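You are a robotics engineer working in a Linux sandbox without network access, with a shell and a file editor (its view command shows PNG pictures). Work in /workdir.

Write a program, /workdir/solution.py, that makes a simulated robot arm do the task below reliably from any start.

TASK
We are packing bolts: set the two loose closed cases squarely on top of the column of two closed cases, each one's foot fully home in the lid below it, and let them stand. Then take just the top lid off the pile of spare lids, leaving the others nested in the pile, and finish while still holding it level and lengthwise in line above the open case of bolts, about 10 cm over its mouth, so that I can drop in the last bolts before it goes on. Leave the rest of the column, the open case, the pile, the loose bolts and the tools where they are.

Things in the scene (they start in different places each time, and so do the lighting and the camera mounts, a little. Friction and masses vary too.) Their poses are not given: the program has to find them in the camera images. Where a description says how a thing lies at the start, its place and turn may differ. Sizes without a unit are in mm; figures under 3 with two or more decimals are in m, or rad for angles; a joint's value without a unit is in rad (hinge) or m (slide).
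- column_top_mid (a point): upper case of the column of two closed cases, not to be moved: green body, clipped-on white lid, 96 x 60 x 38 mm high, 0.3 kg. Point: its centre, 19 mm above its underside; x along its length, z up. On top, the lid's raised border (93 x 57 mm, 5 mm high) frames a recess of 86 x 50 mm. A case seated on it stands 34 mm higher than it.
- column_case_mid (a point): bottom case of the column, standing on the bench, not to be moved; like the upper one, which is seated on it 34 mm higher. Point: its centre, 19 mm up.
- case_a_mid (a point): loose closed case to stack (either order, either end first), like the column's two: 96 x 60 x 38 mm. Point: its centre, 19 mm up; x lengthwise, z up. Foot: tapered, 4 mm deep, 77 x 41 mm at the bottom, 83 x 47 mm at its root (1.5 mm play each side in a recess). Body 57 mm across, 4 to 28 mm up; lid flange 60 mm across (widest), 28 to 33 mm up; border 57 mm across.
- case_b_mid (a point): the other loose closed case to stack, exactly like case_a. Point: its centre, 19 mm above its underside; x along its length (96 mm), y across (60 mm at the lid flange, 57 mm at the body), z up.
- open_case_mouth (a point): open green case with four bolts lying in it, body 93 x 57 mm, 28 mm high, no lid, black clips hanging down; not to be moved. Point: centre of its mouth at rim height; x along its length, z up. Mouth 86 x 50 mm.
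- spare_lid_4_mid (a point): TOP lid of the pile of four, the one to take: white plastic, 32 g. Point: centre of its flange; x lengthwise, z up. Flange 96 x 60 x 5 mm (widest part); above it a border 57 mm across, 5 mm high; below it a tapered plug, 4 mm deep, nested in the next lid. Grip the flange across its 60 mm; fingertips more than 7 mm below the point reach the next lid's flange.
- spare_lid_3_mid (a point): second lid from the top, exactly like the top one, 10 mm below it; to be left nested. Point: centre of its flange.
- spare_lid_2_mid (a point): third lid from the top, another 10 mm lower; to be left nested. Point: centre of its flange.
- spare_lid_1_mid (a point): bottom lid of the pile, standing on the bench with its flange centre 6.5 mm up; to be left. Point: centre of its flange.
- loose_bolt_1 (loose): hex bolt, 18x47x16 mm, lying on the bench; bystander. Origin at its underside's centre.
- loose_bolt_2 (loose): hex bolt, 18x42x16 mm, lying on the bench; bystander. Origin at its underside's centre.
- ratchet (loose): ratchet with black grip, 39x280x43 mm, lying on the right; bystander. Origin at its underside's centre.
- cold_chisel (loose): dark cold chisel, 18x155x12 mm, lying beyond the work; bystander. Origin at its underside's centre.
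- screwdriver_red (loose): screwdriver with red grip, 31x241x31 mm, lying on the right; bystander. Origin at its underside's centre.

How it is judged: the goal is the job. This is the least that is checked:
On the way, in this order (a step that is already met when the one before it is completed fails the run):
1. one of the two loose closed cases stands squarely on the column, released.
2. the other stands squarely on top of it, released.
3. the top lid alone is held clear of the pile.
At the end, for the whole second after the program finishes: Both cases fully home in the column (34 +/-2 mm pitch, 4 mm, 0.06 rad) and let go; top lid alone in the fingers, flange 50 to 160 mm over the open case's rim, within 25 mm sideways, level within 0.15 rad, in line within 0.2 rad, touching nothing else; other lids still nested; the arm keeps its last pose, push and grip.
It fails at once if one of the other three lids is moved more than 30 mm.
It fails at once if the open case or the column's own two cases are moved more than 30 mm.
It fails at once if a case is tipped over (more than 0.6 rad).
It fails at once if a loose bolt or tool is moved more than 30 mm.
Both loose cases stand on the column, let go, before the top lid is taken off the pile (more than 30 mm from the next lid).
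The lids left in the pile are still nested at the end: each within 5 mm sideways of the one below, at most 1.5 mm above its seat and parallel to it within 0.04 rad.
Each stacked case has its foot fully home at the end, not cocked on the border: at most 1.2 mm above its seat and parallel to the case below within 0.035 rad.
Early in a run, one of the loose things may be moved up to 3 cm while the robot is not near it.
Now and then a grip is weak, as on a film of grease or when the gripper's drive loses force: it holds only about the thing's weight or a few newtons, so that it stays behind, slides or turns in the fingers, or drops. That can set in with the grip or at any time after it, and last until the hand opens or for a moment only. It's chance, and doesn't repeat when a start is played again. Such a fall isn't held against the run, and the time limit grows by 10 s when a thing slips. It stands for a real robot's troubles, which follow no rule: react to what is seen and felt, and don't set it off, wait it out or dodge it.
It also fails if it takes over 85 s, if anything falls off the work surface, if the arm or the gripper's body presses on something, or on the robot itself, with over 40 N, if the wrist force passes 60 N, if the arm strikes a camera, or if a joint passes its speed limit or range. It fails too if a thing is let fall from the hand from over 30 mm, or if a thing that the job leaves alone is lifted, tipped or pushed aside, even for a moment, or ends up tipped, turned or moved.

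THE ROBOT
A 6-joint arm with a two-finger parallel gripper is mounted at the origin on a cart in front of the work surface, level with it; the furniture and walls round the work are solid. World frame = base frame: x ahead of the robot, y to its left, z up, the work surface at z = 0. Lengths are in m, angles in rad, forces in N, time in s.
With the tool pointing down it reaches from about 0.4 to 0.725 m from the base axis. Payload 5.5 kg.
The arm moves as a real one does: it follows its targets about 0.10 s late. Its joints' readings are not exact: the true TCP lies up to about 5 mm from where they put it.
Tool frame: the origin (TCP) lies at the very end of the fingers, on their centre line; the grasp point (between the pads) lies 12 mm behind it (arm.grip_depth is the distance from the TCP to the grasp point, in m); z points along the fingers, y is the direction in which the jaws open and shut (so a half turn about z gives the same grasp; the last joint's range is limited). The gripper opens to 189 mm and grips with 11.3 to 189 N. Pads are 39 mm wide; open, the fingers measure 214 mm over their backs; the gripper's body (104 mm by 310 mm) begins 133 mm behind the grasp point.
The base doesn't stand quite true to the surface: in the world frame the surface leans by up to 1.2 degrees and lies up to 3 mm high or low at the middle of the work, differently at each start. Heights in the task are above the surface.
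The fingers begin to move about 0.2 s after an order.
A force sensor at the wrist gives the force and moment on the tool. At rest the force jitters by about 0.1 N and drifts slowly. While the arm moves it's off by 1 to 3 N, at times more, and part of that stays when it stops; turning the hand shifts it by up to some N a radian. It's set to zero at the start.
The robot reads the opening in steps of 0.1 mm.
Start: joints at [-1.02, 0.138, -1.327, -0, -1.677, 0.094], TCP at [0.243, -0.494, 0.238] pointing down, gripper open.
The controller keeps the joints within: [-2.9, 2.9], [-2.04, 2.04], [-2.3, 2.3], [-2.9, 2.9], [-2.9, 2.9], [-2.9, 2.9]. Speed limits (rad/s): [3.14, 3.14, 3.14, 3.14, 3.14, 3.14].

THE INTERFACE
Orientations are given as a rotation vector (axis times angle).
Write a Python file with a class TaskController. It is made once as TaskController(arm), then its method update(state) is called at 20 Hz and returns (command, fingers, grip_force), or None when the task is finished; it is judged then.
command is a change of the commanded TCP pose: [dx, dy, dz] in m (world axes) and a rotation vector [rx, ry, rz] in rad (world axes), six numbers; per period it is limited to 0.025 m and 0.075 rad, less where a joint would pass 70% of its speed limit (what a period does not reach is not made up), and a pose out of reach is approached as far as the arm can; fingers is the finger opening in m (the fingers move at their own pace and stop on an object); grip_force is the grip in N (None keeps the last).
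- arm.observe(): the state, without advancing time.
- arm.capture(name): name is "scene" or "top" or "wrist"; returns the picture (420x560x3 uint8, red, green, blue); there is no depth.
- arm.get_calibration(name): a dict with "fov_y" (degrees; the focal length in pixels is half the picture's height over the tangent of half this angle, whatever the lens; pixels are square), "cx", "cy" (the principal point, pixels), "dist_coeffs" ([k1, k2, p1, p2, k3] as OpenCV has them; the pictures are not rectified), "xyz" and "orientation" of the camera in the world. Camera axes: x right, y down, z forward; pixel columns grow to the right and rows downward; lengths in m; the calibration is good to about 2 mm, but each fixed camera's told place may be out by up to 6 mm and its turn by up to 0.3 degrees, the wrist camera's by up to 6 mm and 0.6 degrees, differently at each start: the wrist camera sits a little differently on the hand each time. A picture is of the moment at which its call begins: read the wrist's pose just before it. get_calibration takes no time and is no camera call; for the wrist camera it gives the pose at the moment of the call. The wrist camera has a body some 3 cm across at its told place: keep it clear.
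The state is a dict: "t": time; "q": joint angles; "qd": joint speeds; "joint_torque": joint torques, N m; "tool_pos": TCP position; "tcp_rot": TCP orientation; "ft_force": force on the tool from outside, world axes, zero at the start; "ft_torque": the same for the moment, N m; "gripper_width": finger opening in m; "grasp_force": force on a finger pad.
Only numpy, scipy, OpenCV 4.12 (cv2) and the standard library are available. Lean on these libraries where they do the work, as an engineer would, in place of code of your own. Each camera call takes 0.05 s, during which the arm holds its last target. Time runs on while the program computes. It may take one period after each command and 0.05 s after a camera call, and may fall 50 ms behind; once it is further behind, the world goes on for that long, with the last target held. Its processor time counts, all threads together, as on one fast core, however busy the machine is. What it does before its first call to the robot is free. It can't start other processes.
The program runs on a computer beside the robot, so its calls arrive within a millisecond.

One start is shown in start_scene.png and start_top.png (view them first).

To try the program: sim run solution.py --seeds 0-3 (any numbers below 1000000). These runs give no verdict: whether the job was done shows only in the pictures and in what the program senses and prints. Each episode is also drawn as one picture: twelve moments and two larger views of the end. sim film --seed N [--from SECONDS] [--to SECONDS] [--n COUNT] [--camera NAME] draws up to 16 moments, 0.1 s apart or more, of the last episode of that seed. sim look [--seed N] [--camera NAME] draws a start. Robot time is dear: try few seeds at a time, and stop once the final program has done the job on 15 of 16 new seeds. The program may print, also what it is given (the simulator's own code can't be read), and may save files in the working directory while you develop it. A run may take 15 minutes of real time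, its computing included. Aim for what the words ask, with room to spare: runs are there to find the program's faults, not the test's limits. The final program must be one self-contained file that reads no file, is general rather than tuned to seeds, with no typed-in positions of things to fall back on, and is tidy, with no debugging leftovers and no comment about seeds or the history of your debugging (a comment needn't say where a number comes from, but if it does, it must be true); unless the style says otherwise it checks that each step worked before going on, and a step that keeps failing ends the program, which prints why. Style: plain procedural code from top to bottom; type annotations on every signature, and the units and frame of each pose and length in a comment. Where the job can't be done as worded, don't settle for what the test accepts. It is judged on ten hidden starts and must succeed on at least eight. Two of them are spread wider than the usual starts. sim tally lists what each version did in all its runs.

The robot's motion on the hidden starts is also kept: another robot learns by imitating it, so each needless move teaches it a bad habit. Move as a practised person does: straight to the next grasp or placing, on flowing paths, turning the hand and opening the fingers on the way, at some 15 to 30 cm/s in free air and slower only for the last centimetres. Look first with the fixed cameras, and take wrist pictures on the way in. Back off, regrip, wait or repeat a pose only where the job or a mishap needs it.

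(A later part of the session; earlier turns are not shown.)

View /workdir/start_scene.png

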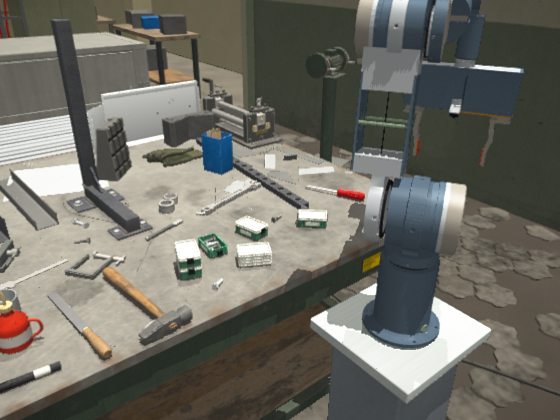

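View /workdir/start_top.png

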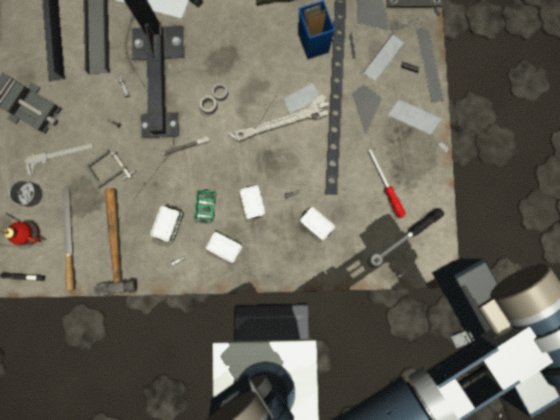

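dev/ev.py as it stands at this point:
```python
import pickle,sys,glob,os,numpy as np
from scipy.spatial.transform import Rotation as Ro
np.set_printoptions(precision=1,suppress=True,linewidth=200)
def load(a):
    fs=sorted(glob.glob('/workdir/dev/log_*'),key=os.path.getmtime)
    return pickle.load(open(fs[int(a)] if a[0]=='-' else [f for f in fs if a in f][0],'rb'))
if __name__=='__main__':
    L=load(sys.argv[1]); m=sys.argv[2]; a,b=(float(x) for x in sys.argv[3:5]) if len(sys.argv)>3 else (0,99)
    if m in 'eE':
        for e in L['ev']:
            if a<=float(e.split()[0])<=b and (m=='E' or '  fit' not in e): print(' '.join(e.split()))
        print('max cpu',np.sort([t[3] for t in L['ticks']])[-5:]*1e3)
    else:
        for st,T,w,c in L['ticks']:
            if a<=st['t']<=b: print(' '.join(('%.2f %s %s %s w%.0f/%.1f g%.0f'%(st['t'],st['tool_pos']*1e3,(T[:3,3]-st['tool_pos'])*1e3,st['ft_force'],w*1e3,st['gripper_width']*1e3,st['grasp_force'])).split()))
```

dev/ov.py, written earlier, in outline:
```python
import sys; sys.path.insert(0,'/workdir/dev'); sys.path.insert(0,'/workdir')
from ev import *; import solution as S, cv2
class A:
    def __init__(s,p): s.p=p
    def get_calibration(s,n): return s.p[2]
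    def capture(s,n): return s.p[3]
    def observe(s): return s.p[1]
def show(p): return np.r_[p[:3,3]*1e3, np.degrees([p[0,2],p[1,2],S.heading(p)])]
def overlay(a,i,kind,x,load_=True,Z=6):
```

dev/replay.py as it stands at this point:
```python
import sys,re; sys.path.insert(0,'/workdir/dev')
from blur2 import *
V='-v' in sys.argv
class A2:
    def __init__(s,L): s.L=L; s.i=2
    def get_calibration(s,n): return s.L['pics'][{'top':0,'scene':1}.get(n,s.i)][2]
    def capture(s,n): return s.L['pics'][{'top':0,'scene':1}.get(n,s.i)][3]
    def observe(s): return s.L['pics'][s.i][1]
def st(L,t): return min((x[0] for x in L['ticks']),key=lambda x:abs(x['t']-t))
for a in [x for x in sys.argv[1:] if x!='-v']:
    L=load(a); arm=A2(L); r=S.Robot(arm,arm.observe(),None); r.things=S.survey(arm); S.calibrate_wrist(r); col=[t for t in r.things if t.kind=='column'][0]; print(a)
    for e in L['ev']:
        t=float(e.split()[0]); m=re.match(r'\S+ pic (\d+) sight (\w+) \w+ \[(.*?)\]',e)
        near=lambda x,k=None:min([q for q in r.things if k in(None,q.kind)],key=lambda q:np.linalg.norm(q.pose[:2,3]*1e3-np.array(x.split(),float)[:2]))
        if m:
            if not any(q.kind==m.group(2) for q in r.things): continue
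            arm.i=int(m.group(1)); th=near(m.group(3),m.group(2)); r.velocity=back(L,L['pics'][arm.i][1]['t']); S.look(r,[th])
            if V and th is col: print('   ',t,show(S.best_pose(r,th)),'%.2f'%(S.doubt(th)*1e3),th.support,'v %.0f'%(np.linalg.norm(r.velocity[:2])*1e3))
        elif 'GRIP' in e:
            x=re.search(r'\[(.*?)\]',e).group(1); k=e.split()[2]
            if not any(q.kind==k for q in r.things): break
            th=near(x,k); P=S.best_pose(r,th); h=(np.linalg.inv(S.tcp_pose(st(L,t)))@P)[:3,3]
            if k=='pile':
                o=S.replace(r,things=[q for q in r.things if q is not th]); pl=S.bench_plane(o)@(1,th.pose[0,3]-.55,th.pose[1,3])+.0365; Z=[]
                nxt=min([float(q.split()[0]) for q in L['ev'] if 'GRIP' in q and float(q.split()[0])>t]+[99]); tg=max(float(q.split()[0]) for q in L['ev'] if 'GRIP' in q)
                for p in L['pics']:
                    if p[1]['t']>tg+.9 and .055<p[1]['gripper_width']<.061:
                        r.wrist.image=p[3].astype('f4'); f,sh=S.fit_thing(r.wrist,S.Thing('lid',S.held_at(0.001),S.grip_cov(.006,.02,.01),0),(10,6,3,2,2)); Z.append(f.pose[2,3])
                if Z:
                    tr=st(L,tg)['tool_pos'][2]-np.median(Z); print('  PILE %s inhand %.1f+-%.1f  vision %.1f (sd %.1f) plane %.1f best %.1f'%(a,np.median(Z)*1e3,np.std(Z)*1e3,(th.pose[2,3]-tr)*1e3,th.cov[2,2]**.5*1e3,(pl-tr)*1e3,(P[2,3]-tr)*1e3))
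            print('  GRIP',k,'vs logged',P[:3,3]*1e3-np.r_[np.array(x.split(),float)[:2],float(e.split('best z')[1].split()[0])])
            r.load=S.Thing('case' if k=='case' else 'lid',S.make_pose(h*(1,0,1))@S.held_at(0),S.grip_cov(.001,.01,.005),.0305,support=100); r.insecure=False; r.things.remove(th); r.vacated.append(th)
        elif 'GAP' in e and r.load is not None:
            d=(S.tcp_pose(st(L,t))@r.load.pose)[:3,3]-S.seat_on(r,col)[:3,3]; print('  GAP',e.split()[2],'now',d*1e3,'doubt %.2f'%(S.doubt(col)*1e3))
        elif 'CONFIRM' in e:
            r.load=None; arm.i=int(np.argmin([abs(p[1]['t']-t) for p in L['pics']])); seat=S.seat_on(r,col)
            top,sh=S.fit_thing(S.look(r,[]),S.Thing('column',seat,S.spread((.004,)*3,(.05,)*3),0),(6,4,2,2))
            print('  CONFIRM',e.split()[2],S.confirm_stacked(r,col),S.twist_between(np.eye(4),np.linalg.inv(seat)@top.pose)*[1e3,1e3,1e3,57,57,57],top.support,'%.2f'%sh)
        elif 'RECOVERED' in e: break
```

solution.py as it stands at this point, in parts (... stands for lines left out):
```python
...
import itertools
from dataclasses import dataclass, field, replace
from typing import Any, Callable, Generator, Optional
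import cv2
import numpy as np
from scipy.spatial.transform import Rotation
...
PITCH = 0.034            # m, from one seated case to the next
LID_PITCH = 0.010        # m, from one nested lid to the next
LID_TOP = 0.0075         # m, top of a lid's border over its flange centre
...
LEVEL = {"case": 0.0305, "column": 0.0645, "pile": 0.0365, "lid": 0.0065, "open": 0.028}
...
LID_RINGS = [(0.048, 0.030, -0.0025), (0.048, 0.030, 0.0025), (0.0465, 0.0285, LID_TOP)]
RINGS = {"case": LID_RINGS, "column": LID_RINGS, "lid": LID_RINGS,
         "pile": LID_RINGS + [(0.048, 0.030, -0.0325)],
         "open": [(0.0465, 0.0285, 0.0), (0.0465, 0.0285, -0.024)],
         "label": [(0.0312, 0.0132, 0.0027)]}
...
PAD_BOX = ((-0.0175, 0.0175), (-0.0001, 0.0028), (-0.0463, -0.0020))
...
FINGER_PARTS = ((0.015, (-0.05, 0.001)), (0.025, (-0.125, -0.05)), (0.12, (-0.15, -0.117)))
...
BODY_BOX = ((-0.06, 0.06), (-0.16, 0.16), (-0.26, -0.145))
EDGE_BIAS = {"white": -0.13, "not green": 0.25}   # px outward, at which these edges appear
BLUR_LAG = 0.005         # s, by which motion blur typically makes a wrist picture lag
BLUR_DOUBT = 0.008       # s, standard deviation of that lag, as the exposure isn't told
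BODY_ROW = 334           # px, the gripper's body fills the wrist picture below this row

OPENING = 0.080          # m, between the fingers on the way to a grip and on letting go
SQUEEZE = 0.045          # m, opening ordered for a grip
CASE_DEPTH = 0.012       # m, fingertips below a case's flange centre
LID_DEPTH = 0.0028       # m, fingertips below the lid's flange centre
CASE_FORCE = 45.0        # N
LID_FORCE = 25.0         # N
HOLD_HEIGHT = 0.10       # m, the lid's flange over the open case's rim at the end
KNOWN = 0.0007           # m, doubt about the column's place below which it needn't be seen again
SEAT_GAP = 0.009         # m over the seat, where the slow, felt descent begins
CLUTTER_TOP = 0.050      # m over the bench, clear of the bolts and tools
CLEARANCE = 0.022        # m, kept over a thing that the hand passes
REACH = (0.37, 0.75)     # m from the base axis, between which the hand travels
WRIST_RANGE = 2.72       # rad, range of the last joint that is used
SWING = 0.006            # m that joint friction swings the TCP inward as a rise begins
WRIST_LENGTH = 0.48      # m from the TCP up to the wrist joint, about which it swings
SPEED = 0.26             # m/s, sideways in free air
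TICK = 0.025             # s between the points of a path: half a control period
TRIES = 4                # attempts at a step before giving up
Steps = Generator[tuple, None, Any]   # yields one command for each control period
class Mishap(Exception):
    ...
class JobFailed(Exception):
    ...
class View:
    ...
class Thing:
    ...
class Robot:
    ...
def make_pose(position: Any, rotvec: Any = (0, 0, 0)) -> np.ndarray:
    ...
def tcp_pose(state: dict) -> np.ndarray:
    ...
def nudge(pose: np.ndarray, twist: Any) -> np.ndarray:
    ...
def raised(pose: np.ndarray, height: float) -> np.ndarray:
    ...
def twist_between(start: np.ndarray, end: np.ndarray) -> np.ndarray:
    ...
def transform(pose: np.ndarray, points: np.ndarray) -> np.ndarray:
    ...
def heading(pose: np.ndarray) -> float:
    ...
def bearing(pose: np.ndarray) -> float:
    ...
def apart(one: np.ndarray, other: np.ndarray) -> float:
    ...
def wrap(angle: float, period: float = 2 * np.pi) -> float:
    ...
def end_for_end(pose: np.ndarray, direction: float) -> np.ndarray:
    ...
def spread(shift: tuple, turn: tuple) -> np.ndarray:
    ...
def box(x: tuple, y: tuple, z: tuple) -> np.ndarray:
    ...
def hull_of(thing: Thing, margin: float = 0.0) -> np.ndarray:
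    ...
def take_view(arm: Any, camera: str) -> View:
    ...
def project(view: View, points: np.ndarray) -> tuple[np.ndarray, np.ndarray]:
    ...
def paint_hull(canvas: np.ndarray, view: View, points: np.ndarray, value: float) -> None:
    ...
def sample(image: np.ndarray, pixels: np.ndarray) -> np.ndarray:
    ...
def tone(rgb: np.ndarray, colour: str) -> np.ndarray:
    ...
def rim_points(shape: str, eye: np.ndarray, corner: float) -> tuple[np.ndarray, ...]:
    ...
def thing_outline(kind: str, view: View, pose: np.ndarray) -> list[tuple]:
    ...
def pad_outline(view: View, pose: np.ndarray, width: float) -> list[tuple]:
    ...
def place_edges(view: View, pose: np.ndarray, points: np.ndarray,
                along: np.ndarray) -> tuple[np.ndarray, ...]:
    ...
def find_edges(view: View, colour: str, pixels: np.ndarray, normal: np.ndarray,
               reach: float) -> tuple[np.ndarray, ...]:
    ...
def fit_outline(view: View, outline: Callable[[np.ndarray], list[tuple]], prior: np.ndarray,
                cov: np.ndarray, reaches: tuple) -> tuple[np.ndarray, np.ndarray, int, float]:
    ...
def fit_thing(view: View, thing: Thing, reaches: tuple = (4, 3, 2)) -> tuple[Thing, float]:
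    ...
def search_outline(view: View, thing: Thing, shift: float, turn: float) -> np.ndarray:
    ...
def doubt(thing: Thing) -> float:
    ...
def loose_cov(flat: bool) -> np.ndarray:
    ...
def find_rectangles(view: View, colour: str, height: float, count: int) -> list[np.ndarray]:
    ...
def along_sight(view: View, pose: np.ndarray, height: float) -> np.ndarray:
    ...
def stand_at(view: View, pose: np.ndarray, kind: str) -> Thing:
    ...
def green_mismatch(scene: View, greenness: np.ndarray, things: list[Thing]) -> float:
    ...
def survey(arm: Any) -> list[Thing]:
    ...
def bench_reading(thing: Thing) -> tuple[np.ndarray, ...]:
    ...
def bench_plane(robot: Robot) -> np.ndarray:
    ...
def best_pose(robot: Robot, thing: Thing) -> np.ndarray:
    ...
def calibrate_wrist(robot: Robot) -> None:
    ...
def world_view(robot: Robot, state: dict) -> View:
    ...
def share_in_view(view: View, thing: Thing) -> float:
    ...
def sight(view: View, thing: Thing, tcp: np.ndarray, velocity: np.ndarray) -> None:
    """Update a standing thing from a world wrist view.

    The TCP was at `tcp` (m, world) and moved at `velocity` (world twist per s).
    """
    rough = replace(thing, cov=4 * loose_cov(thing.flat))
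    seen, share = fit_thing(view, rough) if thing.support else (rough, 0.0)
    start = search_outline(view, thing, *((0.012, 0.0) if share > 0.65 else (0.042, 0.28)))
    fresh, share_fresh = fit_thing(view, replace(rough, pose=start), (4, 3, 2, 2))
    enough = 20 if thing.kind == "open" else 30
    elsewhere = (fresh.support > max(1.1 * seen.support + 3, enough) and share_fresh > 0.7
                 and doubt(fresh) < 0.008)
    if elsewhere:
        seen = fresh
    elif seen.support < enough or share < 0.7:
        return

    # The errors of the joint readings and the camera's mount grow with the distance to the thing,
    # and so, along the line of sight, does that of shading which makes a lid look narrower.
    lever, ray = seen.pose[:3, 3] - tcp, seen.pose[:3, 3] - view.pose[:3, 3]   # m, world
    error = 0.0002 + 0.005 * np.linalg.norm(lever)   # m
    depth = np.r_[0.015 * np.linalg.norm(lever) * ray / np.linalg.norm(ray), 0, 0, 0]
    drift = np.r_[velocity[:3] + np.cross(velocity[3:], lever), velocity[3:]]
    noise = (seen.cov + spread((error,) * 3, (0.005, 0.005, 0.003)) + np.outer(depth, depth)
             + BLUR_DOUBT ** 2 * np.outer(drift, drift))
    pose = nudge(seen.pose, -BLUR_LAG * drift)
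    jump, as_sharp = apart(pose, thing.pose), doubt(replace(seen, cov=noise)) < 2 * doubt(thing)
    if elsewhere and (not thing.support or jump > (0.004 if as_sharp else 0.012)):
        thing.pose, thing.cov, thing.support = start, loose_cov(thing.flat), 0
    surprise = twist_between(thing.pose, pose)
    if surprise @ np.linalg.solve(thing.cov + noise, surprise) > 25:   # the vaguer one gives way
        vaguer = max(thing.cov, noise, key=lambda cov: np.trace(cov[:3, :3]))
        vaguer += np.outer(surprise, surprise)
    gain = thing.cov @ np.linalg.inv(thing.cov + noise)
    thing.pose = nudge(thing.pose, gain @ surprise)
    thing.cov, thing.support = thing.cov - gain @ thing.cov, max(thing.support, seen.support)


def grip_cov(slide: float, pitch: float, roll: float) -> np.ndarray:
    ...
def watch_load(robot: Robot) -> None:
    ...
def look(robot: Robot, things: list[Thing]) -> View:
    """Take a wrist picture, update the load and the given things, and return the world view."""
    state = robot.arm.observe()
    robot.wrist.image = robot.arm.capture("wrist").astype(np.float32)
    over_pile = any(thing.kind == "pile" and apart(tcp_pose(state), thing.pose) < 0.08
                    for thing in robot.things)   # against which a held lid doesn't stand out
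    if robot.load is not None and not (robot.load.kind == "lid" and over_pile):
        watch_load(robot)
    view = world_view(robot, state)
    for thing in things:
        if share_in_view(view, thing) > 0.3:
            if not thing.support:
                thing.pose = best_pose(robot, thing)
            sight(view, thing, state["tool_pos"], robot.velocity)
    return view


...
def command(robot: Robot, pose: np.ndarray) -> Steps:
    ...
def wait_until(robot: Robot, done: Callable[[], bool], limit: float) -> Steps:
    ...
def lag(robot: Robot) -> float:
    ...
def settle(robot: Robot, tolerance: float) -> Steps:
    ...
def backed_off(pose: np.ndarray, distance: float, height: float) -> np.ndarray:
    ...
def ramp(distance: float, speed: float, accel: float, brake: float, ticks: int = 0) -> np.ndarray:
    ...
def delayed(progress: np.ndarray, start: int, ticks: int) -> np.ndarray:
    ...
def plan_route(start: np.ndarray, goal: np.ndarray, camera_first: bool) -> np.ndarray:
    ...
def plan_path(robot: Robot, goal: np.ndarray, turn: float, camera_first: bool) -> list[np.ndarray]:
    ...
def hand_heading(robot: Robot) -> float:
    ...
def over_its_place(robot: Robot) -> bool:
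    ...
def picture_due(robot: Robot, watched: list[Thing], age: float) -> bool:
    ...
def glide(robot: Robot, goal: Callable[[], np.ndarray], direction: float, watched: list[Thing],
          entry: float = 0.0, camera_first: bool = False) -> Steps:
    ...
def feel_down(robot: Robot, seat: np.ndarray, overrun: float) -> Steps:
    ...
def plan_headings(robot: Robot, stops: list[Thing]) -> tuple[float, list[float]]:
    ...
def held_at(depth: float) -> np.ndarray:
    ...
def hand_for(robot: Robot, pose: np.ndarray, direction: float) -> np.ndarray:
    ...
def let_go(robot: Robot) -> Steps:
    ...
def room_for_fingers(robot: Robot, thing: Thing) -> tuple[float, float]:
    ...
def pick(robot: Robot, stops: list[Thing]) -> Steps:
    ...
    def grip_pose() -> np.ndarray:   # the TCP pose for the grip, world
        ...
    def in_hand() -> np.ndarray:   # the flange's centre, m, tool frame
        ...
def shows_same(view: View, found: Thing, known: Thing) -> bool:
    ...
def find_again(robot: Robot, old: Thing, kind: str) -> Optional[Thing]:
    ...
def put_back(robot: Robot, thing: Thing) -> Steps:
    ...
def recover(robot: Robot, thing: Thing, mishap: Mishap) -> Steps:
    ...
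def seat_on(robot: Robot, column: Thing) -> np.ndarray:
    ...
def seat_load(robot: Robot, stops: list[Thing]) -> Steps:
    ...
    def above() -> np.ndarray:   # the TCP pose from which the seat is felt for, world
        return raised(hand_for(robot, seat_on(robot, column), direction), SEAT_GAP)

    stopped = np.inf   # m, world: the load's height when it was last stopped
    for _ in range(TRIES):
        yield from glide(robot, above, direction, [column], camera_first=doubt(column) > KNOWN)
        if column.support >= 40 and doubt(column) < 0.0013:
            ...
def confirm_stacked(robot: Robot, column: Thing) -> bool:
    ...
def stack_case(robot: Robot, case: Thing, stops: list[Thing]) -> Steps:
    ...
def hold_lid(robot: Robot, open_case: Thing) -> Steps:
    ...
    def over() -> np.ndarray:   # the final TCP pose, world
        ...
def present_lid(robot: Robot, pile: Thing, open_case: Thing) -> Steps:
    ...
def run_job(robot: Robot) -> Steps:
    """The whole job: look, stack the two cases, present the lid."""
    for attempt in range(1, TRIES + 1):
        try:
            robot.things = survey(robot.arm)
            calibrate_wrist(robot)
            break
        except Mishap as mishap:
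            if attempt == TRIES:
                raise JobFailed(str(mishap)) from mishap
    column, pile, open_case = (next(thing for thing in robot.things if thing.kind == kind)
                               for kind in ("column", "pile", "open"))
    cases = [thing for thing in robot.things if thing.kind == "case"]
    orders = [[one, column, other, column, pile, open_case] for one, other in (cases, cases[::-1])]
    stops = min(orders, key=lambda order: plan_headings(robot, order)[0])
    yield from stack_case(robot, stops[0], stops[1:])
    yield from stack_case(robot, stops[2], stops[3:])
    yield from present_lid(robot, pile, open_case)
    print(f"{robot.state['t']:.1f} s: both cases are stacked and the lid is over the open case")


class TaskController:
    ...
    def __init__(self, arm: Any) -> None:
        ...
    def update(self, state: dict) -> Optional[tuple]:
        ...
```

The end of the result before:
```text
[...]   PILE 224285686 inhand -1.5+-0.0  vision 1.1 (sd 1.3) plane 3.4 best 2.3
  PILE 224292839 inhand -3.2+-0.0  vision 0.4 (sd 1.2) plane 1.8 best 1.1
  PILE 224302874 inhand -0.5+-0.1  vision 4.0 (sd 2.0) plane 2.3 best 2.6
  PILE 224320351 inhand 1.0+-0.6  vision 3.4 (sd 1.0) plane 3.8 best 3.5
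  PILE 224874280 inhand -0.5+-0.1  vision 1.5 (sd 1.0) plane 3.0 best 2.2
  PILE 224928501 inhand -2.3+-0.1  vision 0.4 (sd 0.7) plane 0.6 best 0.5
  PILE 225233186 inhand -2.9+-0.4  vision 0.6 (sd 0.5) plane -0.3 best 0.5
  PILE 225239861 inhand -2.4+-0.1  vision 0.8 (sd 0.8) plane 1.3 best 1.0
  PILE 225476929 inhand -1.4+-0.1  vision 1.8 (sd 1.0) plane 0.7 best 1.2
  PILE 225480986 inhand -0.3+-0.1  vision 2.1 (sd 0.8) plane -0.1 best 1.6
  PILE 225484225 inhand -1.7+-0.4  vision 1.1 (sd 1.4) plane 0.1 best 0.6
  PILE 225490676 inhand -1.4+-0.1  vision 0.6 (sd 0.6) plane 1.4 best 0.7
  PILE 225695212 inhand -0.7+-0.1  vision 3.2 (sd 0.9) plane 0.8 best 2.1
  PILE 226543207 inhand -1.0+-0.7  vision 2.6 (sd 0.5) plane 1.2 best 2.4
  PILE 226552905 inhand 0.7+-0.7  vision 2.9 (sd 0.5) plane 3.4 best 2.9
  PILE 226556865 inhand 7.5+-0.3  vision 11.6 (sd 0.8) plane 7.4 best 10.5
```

```bash
cd /workdir && cat > dev/edit8.py <<'EOF'
s=open('/workdir/solution.py').read()
def rep(a,b):
    global s
    assert s.count(a)==1,(s.count(a),a); s=s.replace(a,b)
rep("LID_DEPTH = 0.0028 ","LID_DEPTH = 0.0042 ")
rep('''    rough = replace(thing, cov=4 * loose_cov(thing.flat))
''','''    rough = replace(thing, cov=4 * loose_cov(thing.flat))
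    if thing.kind == "open":   # its thin walls say little of its height: the bench gives that
        rough.cov = spread((0.02, 0.02, 0.0005), (0.002, 0.002, 0.2))
''')
rep('''            if not thing.support:
                thing.pose = best_pose(robot, thing)
''','''            if not thing.support or thing.kind == "open":
                thing.pose = best_pose(robot, thing)
''')
rep('''    depth = np.r_[0.015 * np.linalg.norm(lever) * ray / np.linalg.norm(ray), 0, 0, 0]
''','''    range_error = 0.015 * np.linalg.norm(lever) + (0.0012 if thing.kind == "pile" else 0.0)   # m
    depth = np.r_[range_error * ray / np.linalg.norm(ray), 0, 0, 0]
''')
rep('''    # and so, along the line of sight, does that of shading which makes a lid look narrower.
''','''    # and so, along the line of sight, does that of shading which makes a lid look narrower.
    # The lower lids of the pile make its range less certain still.
''')
open('/workdir/solution.py','w').write(s)
s=open('/workdir/dev/replay.py').read()
rep("            if V and th is col","            if th.kind=='open': print('   OPEN',t,(S.best_pose(r,th)[:2,3]-O)*1e3,'%.1f'%np.degrees(S.heading(th.pose)),'col',(col.pose[:2,3]-C)*1e3,th.support)\n            if V and th is col")
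rep("print(a)\n","print(a); O=r.things[0].pose[:2,3].copy(); C=col.pose[:2,3].copy()\n")
open('/workdir/dev/replay.py','w').write(s)
EOF
python3 dev/edit8.py; for l in 224874280 224928501 225239861 225476929 225480986 225484225 226543207 226552905 226556865; do echo $l; python3 dev/replay.py $l 2>/dev/null | grep -E "OPEN|PILE"; done
```

```text
224874280
   OPEN 13.95 [-3.7 18. ] 109.7 col [  3.7 -10.4] 21
   OPEN 14.3 [-3.7 18. ] 109.7 col [  3.7 -10.4] 21
   OPEN 14.65 [-6.8 15.1] 111.9 col [  3.7 -10.4] 67
   OPEN 15.0 [-15.1  11.6] 112.8 col [  3.7 -10.4] 28
  PILE 224874280 inhand -0.5+-0.1  vision 1.4 (sd 1.1) plane 3.0 best 2.2
224928501
  PILE 224928501 inhand -2.3+-0.1  vision 0.3 (sd 1.1) plane 0.6 best 0.5
   OPEN 17.88 [-4.4 -9.5] 8.8 col [-6.6 -2.8] 65
   OPEN 18.12 [-4.5 -9.9] 8.6 col [-6.6 -2.8] 74
   OPEN 18.38 [-4.4 -9.8] 8.6 col [-6.6 -2.8] 74
   OPEN 18.62 [-4.4 -9.7] 8.5 col [-6.6 -2.8] 74
   OPEN 19.07 [-4.4 -9.7] 8.5 col [-6.6 -2.8] 74
225239861
   OPEN 14.25 [ 1.9 -6.1] 171.4 col [ 3.2 -6. ] 46
   OPEN 14.6 [ 1.7 -5.9] 171.1 col [ 3.2 -6. ] 69
  PILE 225239861 inhand -2.4+-0.1  vision 0.9 (sd 1.0) plane 1.3 best 1.1
   OPEN 18.1 [ 1.4 -5.1] 171.2 col [ 3.2 -6. ] 88
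   OPEN 18.35 [ 1.3 -4.4] 171.1 col [ 3.2 -6. ] 88
   OPEN 18.6 [ 1.3 -4.4] 171.1 col [ 3.2 -6. ] 88
   OPEN 18.85 [ 0.5 -3.9] 171.1 col [ 3.2 -6. ] 88
225476929
   OPEN 12.7 [-4.7  0.9] 51.9 col [-4.  -0.4] 87
   OPEN 13.45 [-4.7  0.9] 51.9 col [-4.  -0.4] 87
   OPEN 13.8 [-5.   0.5] 51.7 col [-4.  -0.4] 87
   OPEN 14.15 [-5.1  0.2] 51.7 col [-4.  -0.4] 87
   OPEN 14.5 [-4.9  0.2] 51.7 col [-4.  -0.4] 91
  PILE 225476929 inhand -1.4+-0.1  vision 2.2 (sd 1.3) plane 0.7 best 1.2
   OPEN 15.55 [-4.8  0.3] 51.7 col [-4.  -0.4] 91
   OPEN 15.8 [-4.7  0.4] 51.7 col [-4.  -0.4] 92
   OPEN 16.05 [-4.8  0.4] 51.7 col [-4.  -0.4] 92
   OPEN 16.3 [-4.9  0.3] 51.7 col [-4.  -0.4] 92
225480986
   OPEN 13.18 [-8.6 -8.8] 104.5 col [ -5.5 -10. ] 84
  PILE 225480986 inhand -0.3+-0.1  vision 2.0 (sd 1.1) plane -0.1 best 1.2
   OPEN 16.62 [-8.5 -8.5] 104.5 col [ -5.5 -10. ] 84
   OPEN 16.88 [-8.3 -8.5] 104.4 col [ -5.5 -10. ] 84
   OPEN 17.12 [-8.3 -8.3] 104.4 col [ -5.5 -10. ] 84
   OPEN 17.38 [-8.5 -7.8] 104.4 col [ -5.5 -10. ] 84
225484225
   OPEN 15.01 [-1.2  3.4] 34.6 col [-3.3  7.9] 50
   OPEN 15.86 [0.3 3.3] 34.5 col [-3.3  7.9] 68
   OPEN 16.21 [0.6 2.8] 34.5 col [-3.3  7.9] 92
   OPEN 16.56 [0.9 1.3] 34.5 col [-3.3  7.9] 92
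  PILE 225484225 inhand -1.7+-0.4  vision 0.9 (sd 1.5) plane 0.1 best 0.5
   OPEN 17.46 [1.1 0.7] 34.6 col [-3.3  7.9] 92
   OPEN 17.71 [1.2 0.7] 34.5 col [-3.3  7.9] 92
   OPEN 17.96 [1.1 1. ] 34.5 col [-3.3  7.9] 92
   OPEN 18.21 [1.  1.3] 34.5 col [-3.3  7.9] 92
   OPEN 18.46 [0.9 1.5] 34.6 col [-3.3  7.9] 92
   OPEN 18.71 [0.8 1.6] 34.5 col [-3.3  7.9] 92
   OPEN 18.96 [0.7 1.7] 34.5 col [-3.3  7.9] 92
226543207
   OPEN 13.65 [0. 0.] 3.7 col [-2.  -6.7] 0
  PILE 226543207 inhand -1.0+-0.7  vision 2.5 (sd 1.0) plane 1.2 best 1.9
   OPEN 15.7 [0. 0.] 3.7 col [-2.  -6.7] 0
   OPEN 17.05 [0. 0.] 3.7 col [-2.  -6.7] 0
226552905
  PILE 226552905 inhand 0.7+-0.7  vision 2.9 (sd 0.8) plane 3.4 best 3.0
   OPEN 19.79 [-6.8 -9.8] 34.3 col [-7.  -4.4] 64
   OPEN 20.04 [ -7.4 -10.2] 34.4 col [-7.  -4.4] 69
   OPEN 20.29 [ -7.4 -10.2] 34.4 col [-7.  -4.4] 69
   OPEN 20.54 [ -8.  -10.5] 34.4 col [-7.  -4.4] 69
   OPEN 20.79 [ -8.  -10.5] 34.4 col [-7.  -4.4] 69
   OPEN 21.49 [ -8.  -10.5] 34.4 col [-7.  -4.4] 69
226556865
   OPEN 15.81 [-3.1  0.4] 124.2 col [2.7 4.8] 66
   OPEN 16.51 [-3.1  0.4] 124.2 col [2.7 4.8] 66
   OPEN 16.86 [-3.1  0.5] 124.2 col [2.7 4.8] 66
   OPEN 17.21 [-2.8  2.5] 124.1 col [2.7 4.8] 66
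  PILE 226556865 inhand 7.5+-0.3  vision 11.4 (sd 1.1) plane 7.4 best 9.6
   OPEN 18.76 [ 9.2 18.6] 123.9 col [2.7 4.8] 28
   OPEN 19.01 [ 9.2 18.6] 123.9 col [2.7 4.8] 28
   OPEN 19.26 [-0.2 10.3] 124.3 col [2.7 4.8] 37
   OPEN 19.51 [-0.2 10.3] 124.3 col [2.7 4.8] 37
   OPEN 20.41 [-0.2 10.3] 124.3 col [2.7 4.8] 37
```

```bash
cd /workdir && python3 dev/ev.py 224874280 e | grep -E "open|GRIP|END" | cut -c1-150; cat > dev/o3.py <<'EOF'
import sys; sys.path.insert(0,'/workdir/dev')
from ov import *
ims=[]
for a,ts,off in (('224874280',(13.95,14.3,14.65,15.0,17.5,30),(3.7,-10.4)),('226556865',(18.76,19.26,20.41),(-2,1))):
    L=load(a)
    class B:
        def get_calibration(s,n): return L['pics'][{'top':0,'scene':1}[n]][2]
        def capture(s,n): return L['pics'][{'top':0,'scene':1}[n]][3]
        def observe(s): return L['pics'][0][1]
    o=S.survey(B())[0]; o.pose[:2,3]+=np.array(off)/1e3; o.pose[2,3]=.025
    a0=A(L['pics'][2]); r=S.Robot(a0,a0.observe(),None); S.calibrate_wrist(r)
    for t in ts:
        p=min(L['pics'][3:],key=lambda p:abs(p[1]['t']-t)); v=S.world_view(r,p[1]); im=p[3][...,::-1].copy()
        for c,pt,al,w in S.thing_outline('open',v,o.pose):
            for u in S.project(v,S.transform(o.pose,pt))[0]: cv2.circle(im,tuple(u.round().astype(int)),1,(0,0,255),-1)
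        ims.append(im)
sheet(ims)
EOF
python3 dev/o3.py
```

View /workdir/dev/m.png

```text
4.40 GRIP case [407.9 242.1 28.5 0.4 0. 76. ] best z 28.5 w 59.6
10.40 GRIP case [564.8 153.9 25.5 0.7 -0.3 109. ] best z 25.8 w 59.6
13.95 pic 23 sight open True [534.1 52.8 24.4 0.7 0.1 109.6] doubt 2.81 best [534. 52.9 24.2 0.7 -0. 109.5] rel [-43. 172. 405.]
14.30 pic 24 sight open True [531.5 58.3 11.4 0.4 -0.1 111.2] doubt 1.48 best [531.7 53.1 22.9 0.5 -0.1 111. ] rel [-50. 158. 447.]
14.65 pic 25 sight open True [531.4 58.1 11.6 0.4 -0.1 111.2] doubt 1.34 best [531. 52.4 22.6 0.6 -0.1 111.5] rel [-34. 142. 443.]
15.00 pic 26 sight open True [517.2 50. 11.5 0.4 -0.1 112.7] doubt 2.74 best [522.5 46. 24. 0.6 -0. 112.7] rel [-10. 168. 422.]
16.20 GRIP pile [681.6 -29.3 30.2 0.6 -0. 145.5] best z 30.7 w 59.7
17.65 END load [-1.6 -0.1 -0.1 0.1 -0.1 0.1] classes [203. 322.4] open seen [True]
```

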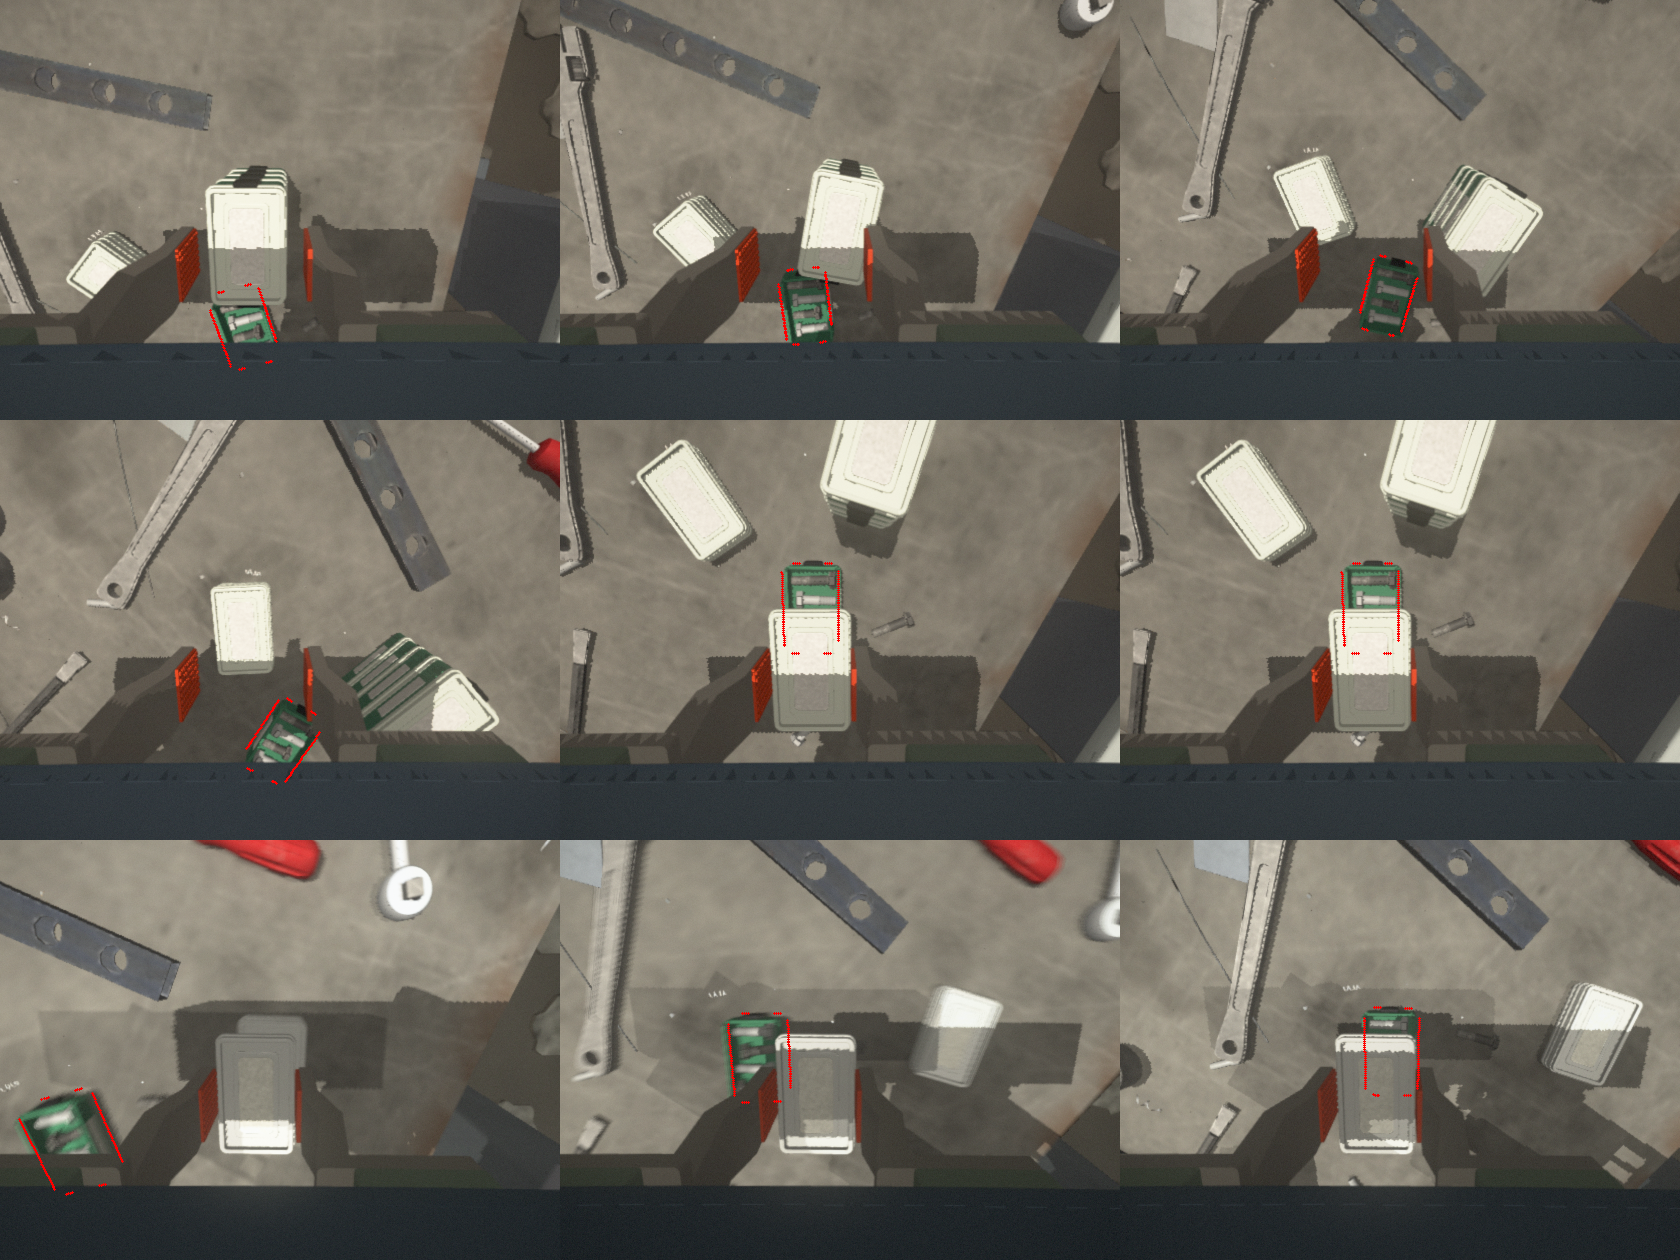

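```bash
cd /workdir && cat > dev/o4.py <<'EOF'
import sys; sys.path.insert(0,'/workdir/dev')
from ov import *
a='224874280'; L=load(a)
class B:
    def get_calibration(s,n): return L['pics'][{'top':0,'scene':1}[n]][2]
    def capture(s,n): return L['pics'][{'top':0,'scene':1}[n]][3]
    def observe(s): return L['pics'][0][1]
o=S.survey(B())[0]; O=o.pose.copy(); print(show(O)); o.pose[:2,3]+=(.0037,-.0104); o.pose[2,3]=.025
a0=A(L['pics'][2]); r=S.Robot(a0,a0.observe(),None); S.calibrate_wrist(r); ims=[]
for i in (23,25,26):
    p=L['pics'][i]; r.wrist.image=p[3].astype('f4'); v=S.world_view(r,p[1])
    o.cov=S.spread((0.02, 0.02, 0.0005), (0.002, 0.002, 0.2))
    f,sh=S.fit_thing(v,o); print(i,p[1]['t'],'true',show(f.pose),f.support,sh,S.share_in_view(v,o))
    st=S.search_outline(v,o,.042,.28); g,sh=S.fit_thing(v,S.replace(o,pose=st)); print('   search',show(g.pose),g.support,sh)
    Z=6; im=cv2.resize(v.image[...,::-1]*(1+0.5*v.clear[...,None]),None,fx=Z,fy=Z,interpolation=cv2.INTER_CUBIC).clip(0,255).astype('uint8')
    for P,c in ((f.pose,(0,0,255)),(g.pose,(255,0,0))):
        for col,pt,al,w in S.thing_outline('open',v,P):
            px=S.place_edges(v,P,pt,al)[0]
            for u in px: cv2.circle(im,tuple(np.round((u+.5)*Z-.5).astype(int)),2,c,-1)
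    ims.append(cv2.getRectSubPix(im,(660,760),tuple(px.mean(0)*Z)))
sheet(ims)
EOF
python3 dev/o4.py
```

View /workdir/dev/m.png

```text
[537.7  34.1  28.    0.    0.  111.8]
23 13.95 true [542.8  23.3  25.   -0.   -0.  105.2] 19 0.4 0.5
   search [534.   52.4  25.    0.    0.  109.3] 20 0.8
25 14.65 true [537.9  25.   24.8   0.    0.  112.5] 83 1.0 0.8823529411764706
   search [537.9  25.   24.8   0.    0.  112.5] 83 1.0
26 15.0 true [537.8  24.7  25.    0.   -0.  111.8] 28 0.7777777777777778 0.35294117647058826
   search [534.9  21.2  25.    0.   -0.  117.9] 21 0.525
```

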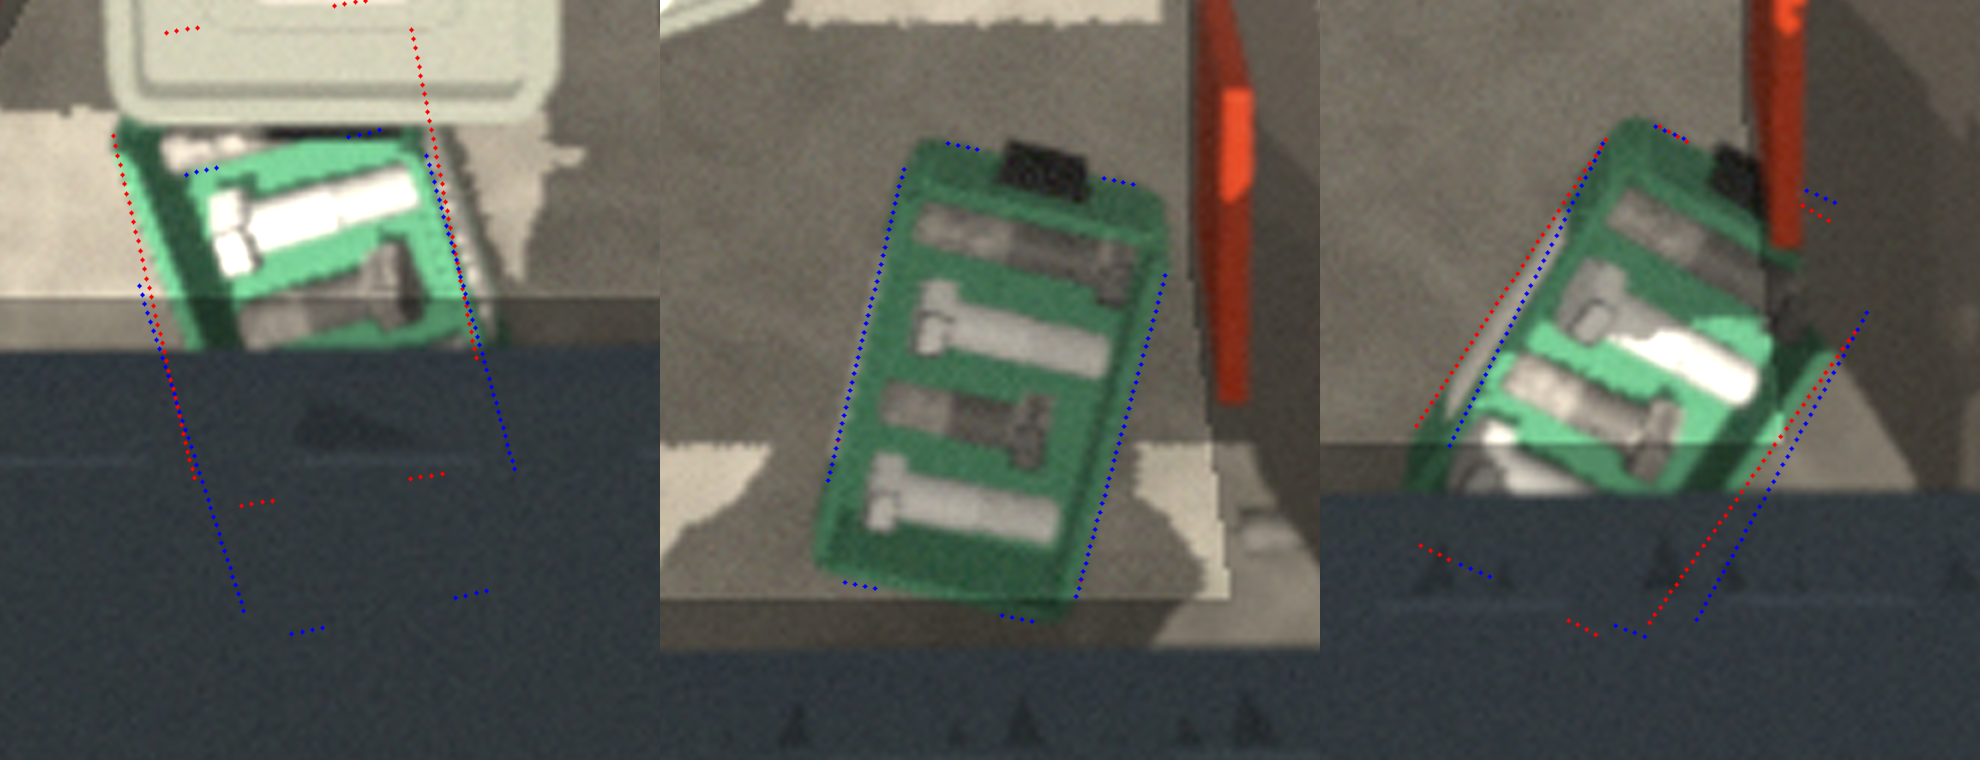

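```bash
cd /workdir && cat > dev/edit9.py <<'EOF'
s=open('/workdir/solution.py').read()
def rep(a,b):
    global s
    assert s.count(a)==1,(s.count(a),a); s=s.replace(a,b)
rep("*((0.012, 0.0) if share > 0.65 else (0.042, 0.28)))","0.042, 0.0 if share > 0.65 else 0.28)")
rep('''    enough = 20 if thing.kind == "open" else 30
''','''    enough = 55 if thing.kind == "open" else 30   # the bolts in the open case mimic its ends
''')
rep('''    yield from stack_case(robot, stops[0], stops[1:])
    yield from stack_case(robot, stops[2], stops[3:])
''','''    surveyed = column.pose[:2, 3].copy()   # m, world
    yield from stack_case(robot, stops[0], stops[1:])
    yield from stack_case(robot, stops[2], stops[3:])
    if not open_case.support:   # the column has shown how far out the top camera is
        open_case.pose[:2, 3] += column.pose[:2, 3] - surveyed
''')
open('/workdir/solution.py','w').write(s)
EOF
python3 dev/edit9.py; for l in 224874280 224928501 225233186 225239861 225249653 225476929 225480986 225484225 225490676 225695212 226070572 226543207 226552905 226556865; do echo -n "$l "; python3 dev/replay.py $l 2>/dev/null > /tmp/r.txt; grep OPEN /tmp/r.txt | tail -1;  grep -E "GAP|GRIP" /tmp/r.txt | sed 's/vs logged//; s/doubt//' | tr '\n' ' '; echo; done
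```

```text
224874280    OPEN 15.0 [-0.1 -9.3] 112.3 col [  3.7 -10.4] 83
  GRIP case  [ 0.  -0.   0.5]   GAP 2.61 now [ 1.2 -0.7  0.8]  1.38   GRIP case  [-0.  -0.1  0.6]   GAP 0.08 now [ 0.  -0.6  0.7]  0.40   GRIP pile  [ 0.3 -0.3  0.6] 
224928501    OPEN 19.07 [-4.4 -9.8] 8.6 col [-6.6 -2.8] 74
  GRIP case  [ 0.1 -0.2  0.8]   GAP -0.44 now [1.3 0.1 0.3]  0.42   GRIP case  [0.1 0.  0.6]   GAP -0.72 now [ 0.3 -0.1 -0.3]  0.43   GRIP pile  [0.1 0.1 0.7] 
225233186    OPEN 16.72 [0. 0.] 3.7 col [-1.5 -5. ] 0
  GRIP case  [ 0.1 -0.2  0.7]   GAP 1.37 now [0.5 1.5 3.9]  1.54   GRIP case  [0.  0.1 0.5]   GAP 0.56 now [0.8 0.6 1.4]  0.33   GRIP pile  [-0.  -0.   0.3] 
225239861    OPEN 18.85 [ 1.1 -4. ] 171.1 col [ 3.2 -6. ] 88
  GRIP case  [-0.1  0.1  0.8]   GAP 1.06 now [0.4 0.6 1.4]  0.61   GRIP case  [0.1 0.1 1. ]   GAP 1.05 now [ 0.1 -0.2  0.9]  0.31   GRIP pile  [0.6 0.  1.3] 
225249653    OPEN 17.65 [-4.7  0.3] 51.7 col [-2.4 -1.2] 91
  GRIP case  [ 0.  -0.2  0.6]   GAP 0.61 now [ 0.6 -0.2  1.7]  0.57   GRIP case  [ 0.1 -0.   0.5]   GAP -0.27 now [ 0.9 -0.   0.3]  0.33   GRIP pile  [1.7 1.4 1.7] 
225476929    OPEN 16.3 [-4.8  0.4] 51.7 col [-4.  -0.4] 92
  GRIP case  [0. 0. 0.]   GAP 1.13 now [ 1.  -0.4  1.9]  1.36   GRIP case  [ 0.1 -0.   0.1]   GAP 0.29 now [-0.1 -0.1  0.1]  0.33   GRIP pile  [-0.1 -0.2  0. ] 
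225480986    OPEN 17.38 [-8.3 -8.3] 104.4 col [ -5.5 -10. ] 84
  GRIP case  [0.  0.  0.1]   GAP 1.85 now [0.8 0.2 1.3]  0.68   GRIP case  [-0.1  0.1  0.1]   GAP 0.61 now [ 0.5 -0.1  0.5]  0.21   GRIP pile  [ 0.3  0.3 -0.6] 
225484225    OPEN 18.96 [0.5 2.4] 34.5 col [-3.3  7.9] 92
  GRIP case  [-0.  -0.1  0.1]   GAP 0.30 now [-0.  -0.9 -0.3]  0.51   GRIP case  [ 0.  -0.   0.1]   GAP -0.79 now [ 0.2 -0.2 -0.7]  0.32   GRIP pile  [-0.1  0.1  0.1] 
225490676    OPEN 12.48 [-3.2 -4.9] 70.2 col [ 0.2 -3.4] 84
  GRIP case  [-0.1 -0.1  0.1]   GAP 1.03 now [0.1 0.8 0.9]  0.93   GRIP case  [-0.   0.1  0.3]   GAP -0.17 now [ 0.1 -0.1  0.1]  0.24   GRIP pile  [0.1 0.1 0.1] 
225695212    OPEN 19.21 [0. 0.] 136.2 col [-1.5  2.5] 0
  GRIP case  [ 0.  -0.1  0.1]   GAP 3.14 now [-5.4  2.3  3.5]  0.79   GAP -1.49 now [-0.1 -0.3 -1.4]  0.42   GRIP case  [-0.  -0.   0.1]   GAP 1.55 now [-1.3  3.7  1.6]  0.47   GRIP pile  [-0.5  0.2 -0.3]   GAP -1.00 now [  78.1  205.4 -130. ]  0.37 
226070572   GRIP case  [-0.1 -0.3  0.2]   GAP 4.88 now [1.3 0.2 2.9]  0.42   GAP 2.67 now [0.6 0.4 3.7]  0.34   GRIP case  [0.5 0.2 0.7]   GAP 3.28 now [ 1.6 -0.9  0.9]  0.31   GAP 2.32 now [ 1.7 -1.3  1.4]  0.27 
226543207    OPEN 17.05 [0. 0.] 3.7 col [-2.  -6.7] 0
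  GRIP case  [ 0. -0.  0.]   GAP 2.17 now [ 0.3 -0.   2.1]  0.91   GRIP case  [0. 0. 0.]   GAP 1.42 now [0.1 0.  1.4]  0.34   GRIP pile  [-0.  -0.2 -0.4] 
226552905    OPEN 21.49 [ -7.4 -10.2] 34.4 col [-7.  -4.4] 69
  GRIP case  [-0. -0. -0.]   GAP -1.63 now [ 0.  -0.1 -1.7]  0.73   GRIP case  [ 0.  0. -0.]   GAP -0.01 now [ 0.3 -0.3 -0. ]  0.26   GRIP pile  [ 0.1 -0.1  0. ] 
226556865    OPEN 20.41 [-3.   0.7] 124.2 col [2.7 4.8] 66
  GRIP case  [0. 0. 0.]   GAP -2.45 now [ 0.2 -0.1 -2.5]  1.12   GRIP case  [ 0. -0. -0.]   GAP 0.04 now [-0.1  0.  -0.1]  0.36   GRIP pile  [-0.   0.9 -0.9]
```

```bash
cd /workdir && sed -i 's/doubt(column) < 0.0013/doubt(column) < 0.0015/' solution.py && awk 'length>100{print FNR": "$0}' solution.py; cat > dev/ends.py <<'EOF'
import sys,glob,os,cv2,numpy as np
ims=[]
for s in sys.argv[1:]:
    f=max(glob.glob('/workdir/pics/film_*_%s.png'%s),key=os.path.getmtime); im=cv2.imread(f)
    w=im[675:,:600].copy(); sc=cv2.resize(im[450:675,900:1200][40:175,60:240],(600,450),interpolation=cv2.INTER_CUBIC)
    cv2.putText(w,s,(500,30),0,1,(0,255,255),2); ims.append(np.hstack([w[:400],sc[25:425,80:480]]))
if len(ims)%2: ims.append(ims[0]*0)
cv2.imwrite('/workdir/dev/m.png',np.vstack([np.hstack(ims[i:i+2]) for i in range(0,len(ims),2)]))
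EOF
sim run solution.py --seeds 104-107 | grep -v drawn; python3 dev/ends.py 104 105 106 107; sim tally | tail -2
```

View /workdir/dev/m.png

```text
seed 104: ran (18.42 s, 0.23 s of it while the program computed)
  peaks (forces smoothed over 0.04 s; joint_speed as a share of its limit): {'wrist_N': 13.21, 'joint_speed': 0.5}
  printed:
    17.1 s: both cases are stacked and the lid is over the open case
seed 105: ran (24.43 s, 0.18 s of it while the program computed)
  peaks (forces smoothed over 0.04 s; joint_speed as a share of its limit): {'wrist_N': 12.04, 'joint_speed': 0.54}
  printed:
    18.0 s: the grip on the lid is weak
    20.0 s: the grip on the lid is weak
    23.1 s: both cases are stacked and the lid is over the open case
seed 106: ran (24.62 s, 0.22 s of it while the program computed)
  peaks (forces smoothed over 0.04 s; joint_speed as a share of its limit): {'wrist_N': 13.45, 'joint_speed': 0.31}
  printed:
    23.3 s: both cases are stacked and the lid is over the open case
seed 107: ran (21.99 s, 0.19 s of it while the program computed)
  peaks (forces smoothed over 0.04 s; joint_speed as a share of its limit): {'wrist_N': 16.83, 'joint_speed': 0.35}
  printed:
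    20.7 s: both cases are stacked and the lid is over the open case
4 run
version 13, dev/run.py: 3 runs, on seeds 2,5,100; peak wrist force 18 N, highest fall 0 mm, largest shift of a thing to be left alone 2 mm
version 14, solution.py as it stands: 4 runs, on seeds 104-107; peak wrist force 17 N, highest fall 735 mm, largest shift of a thing to be left alone 919 mm
```

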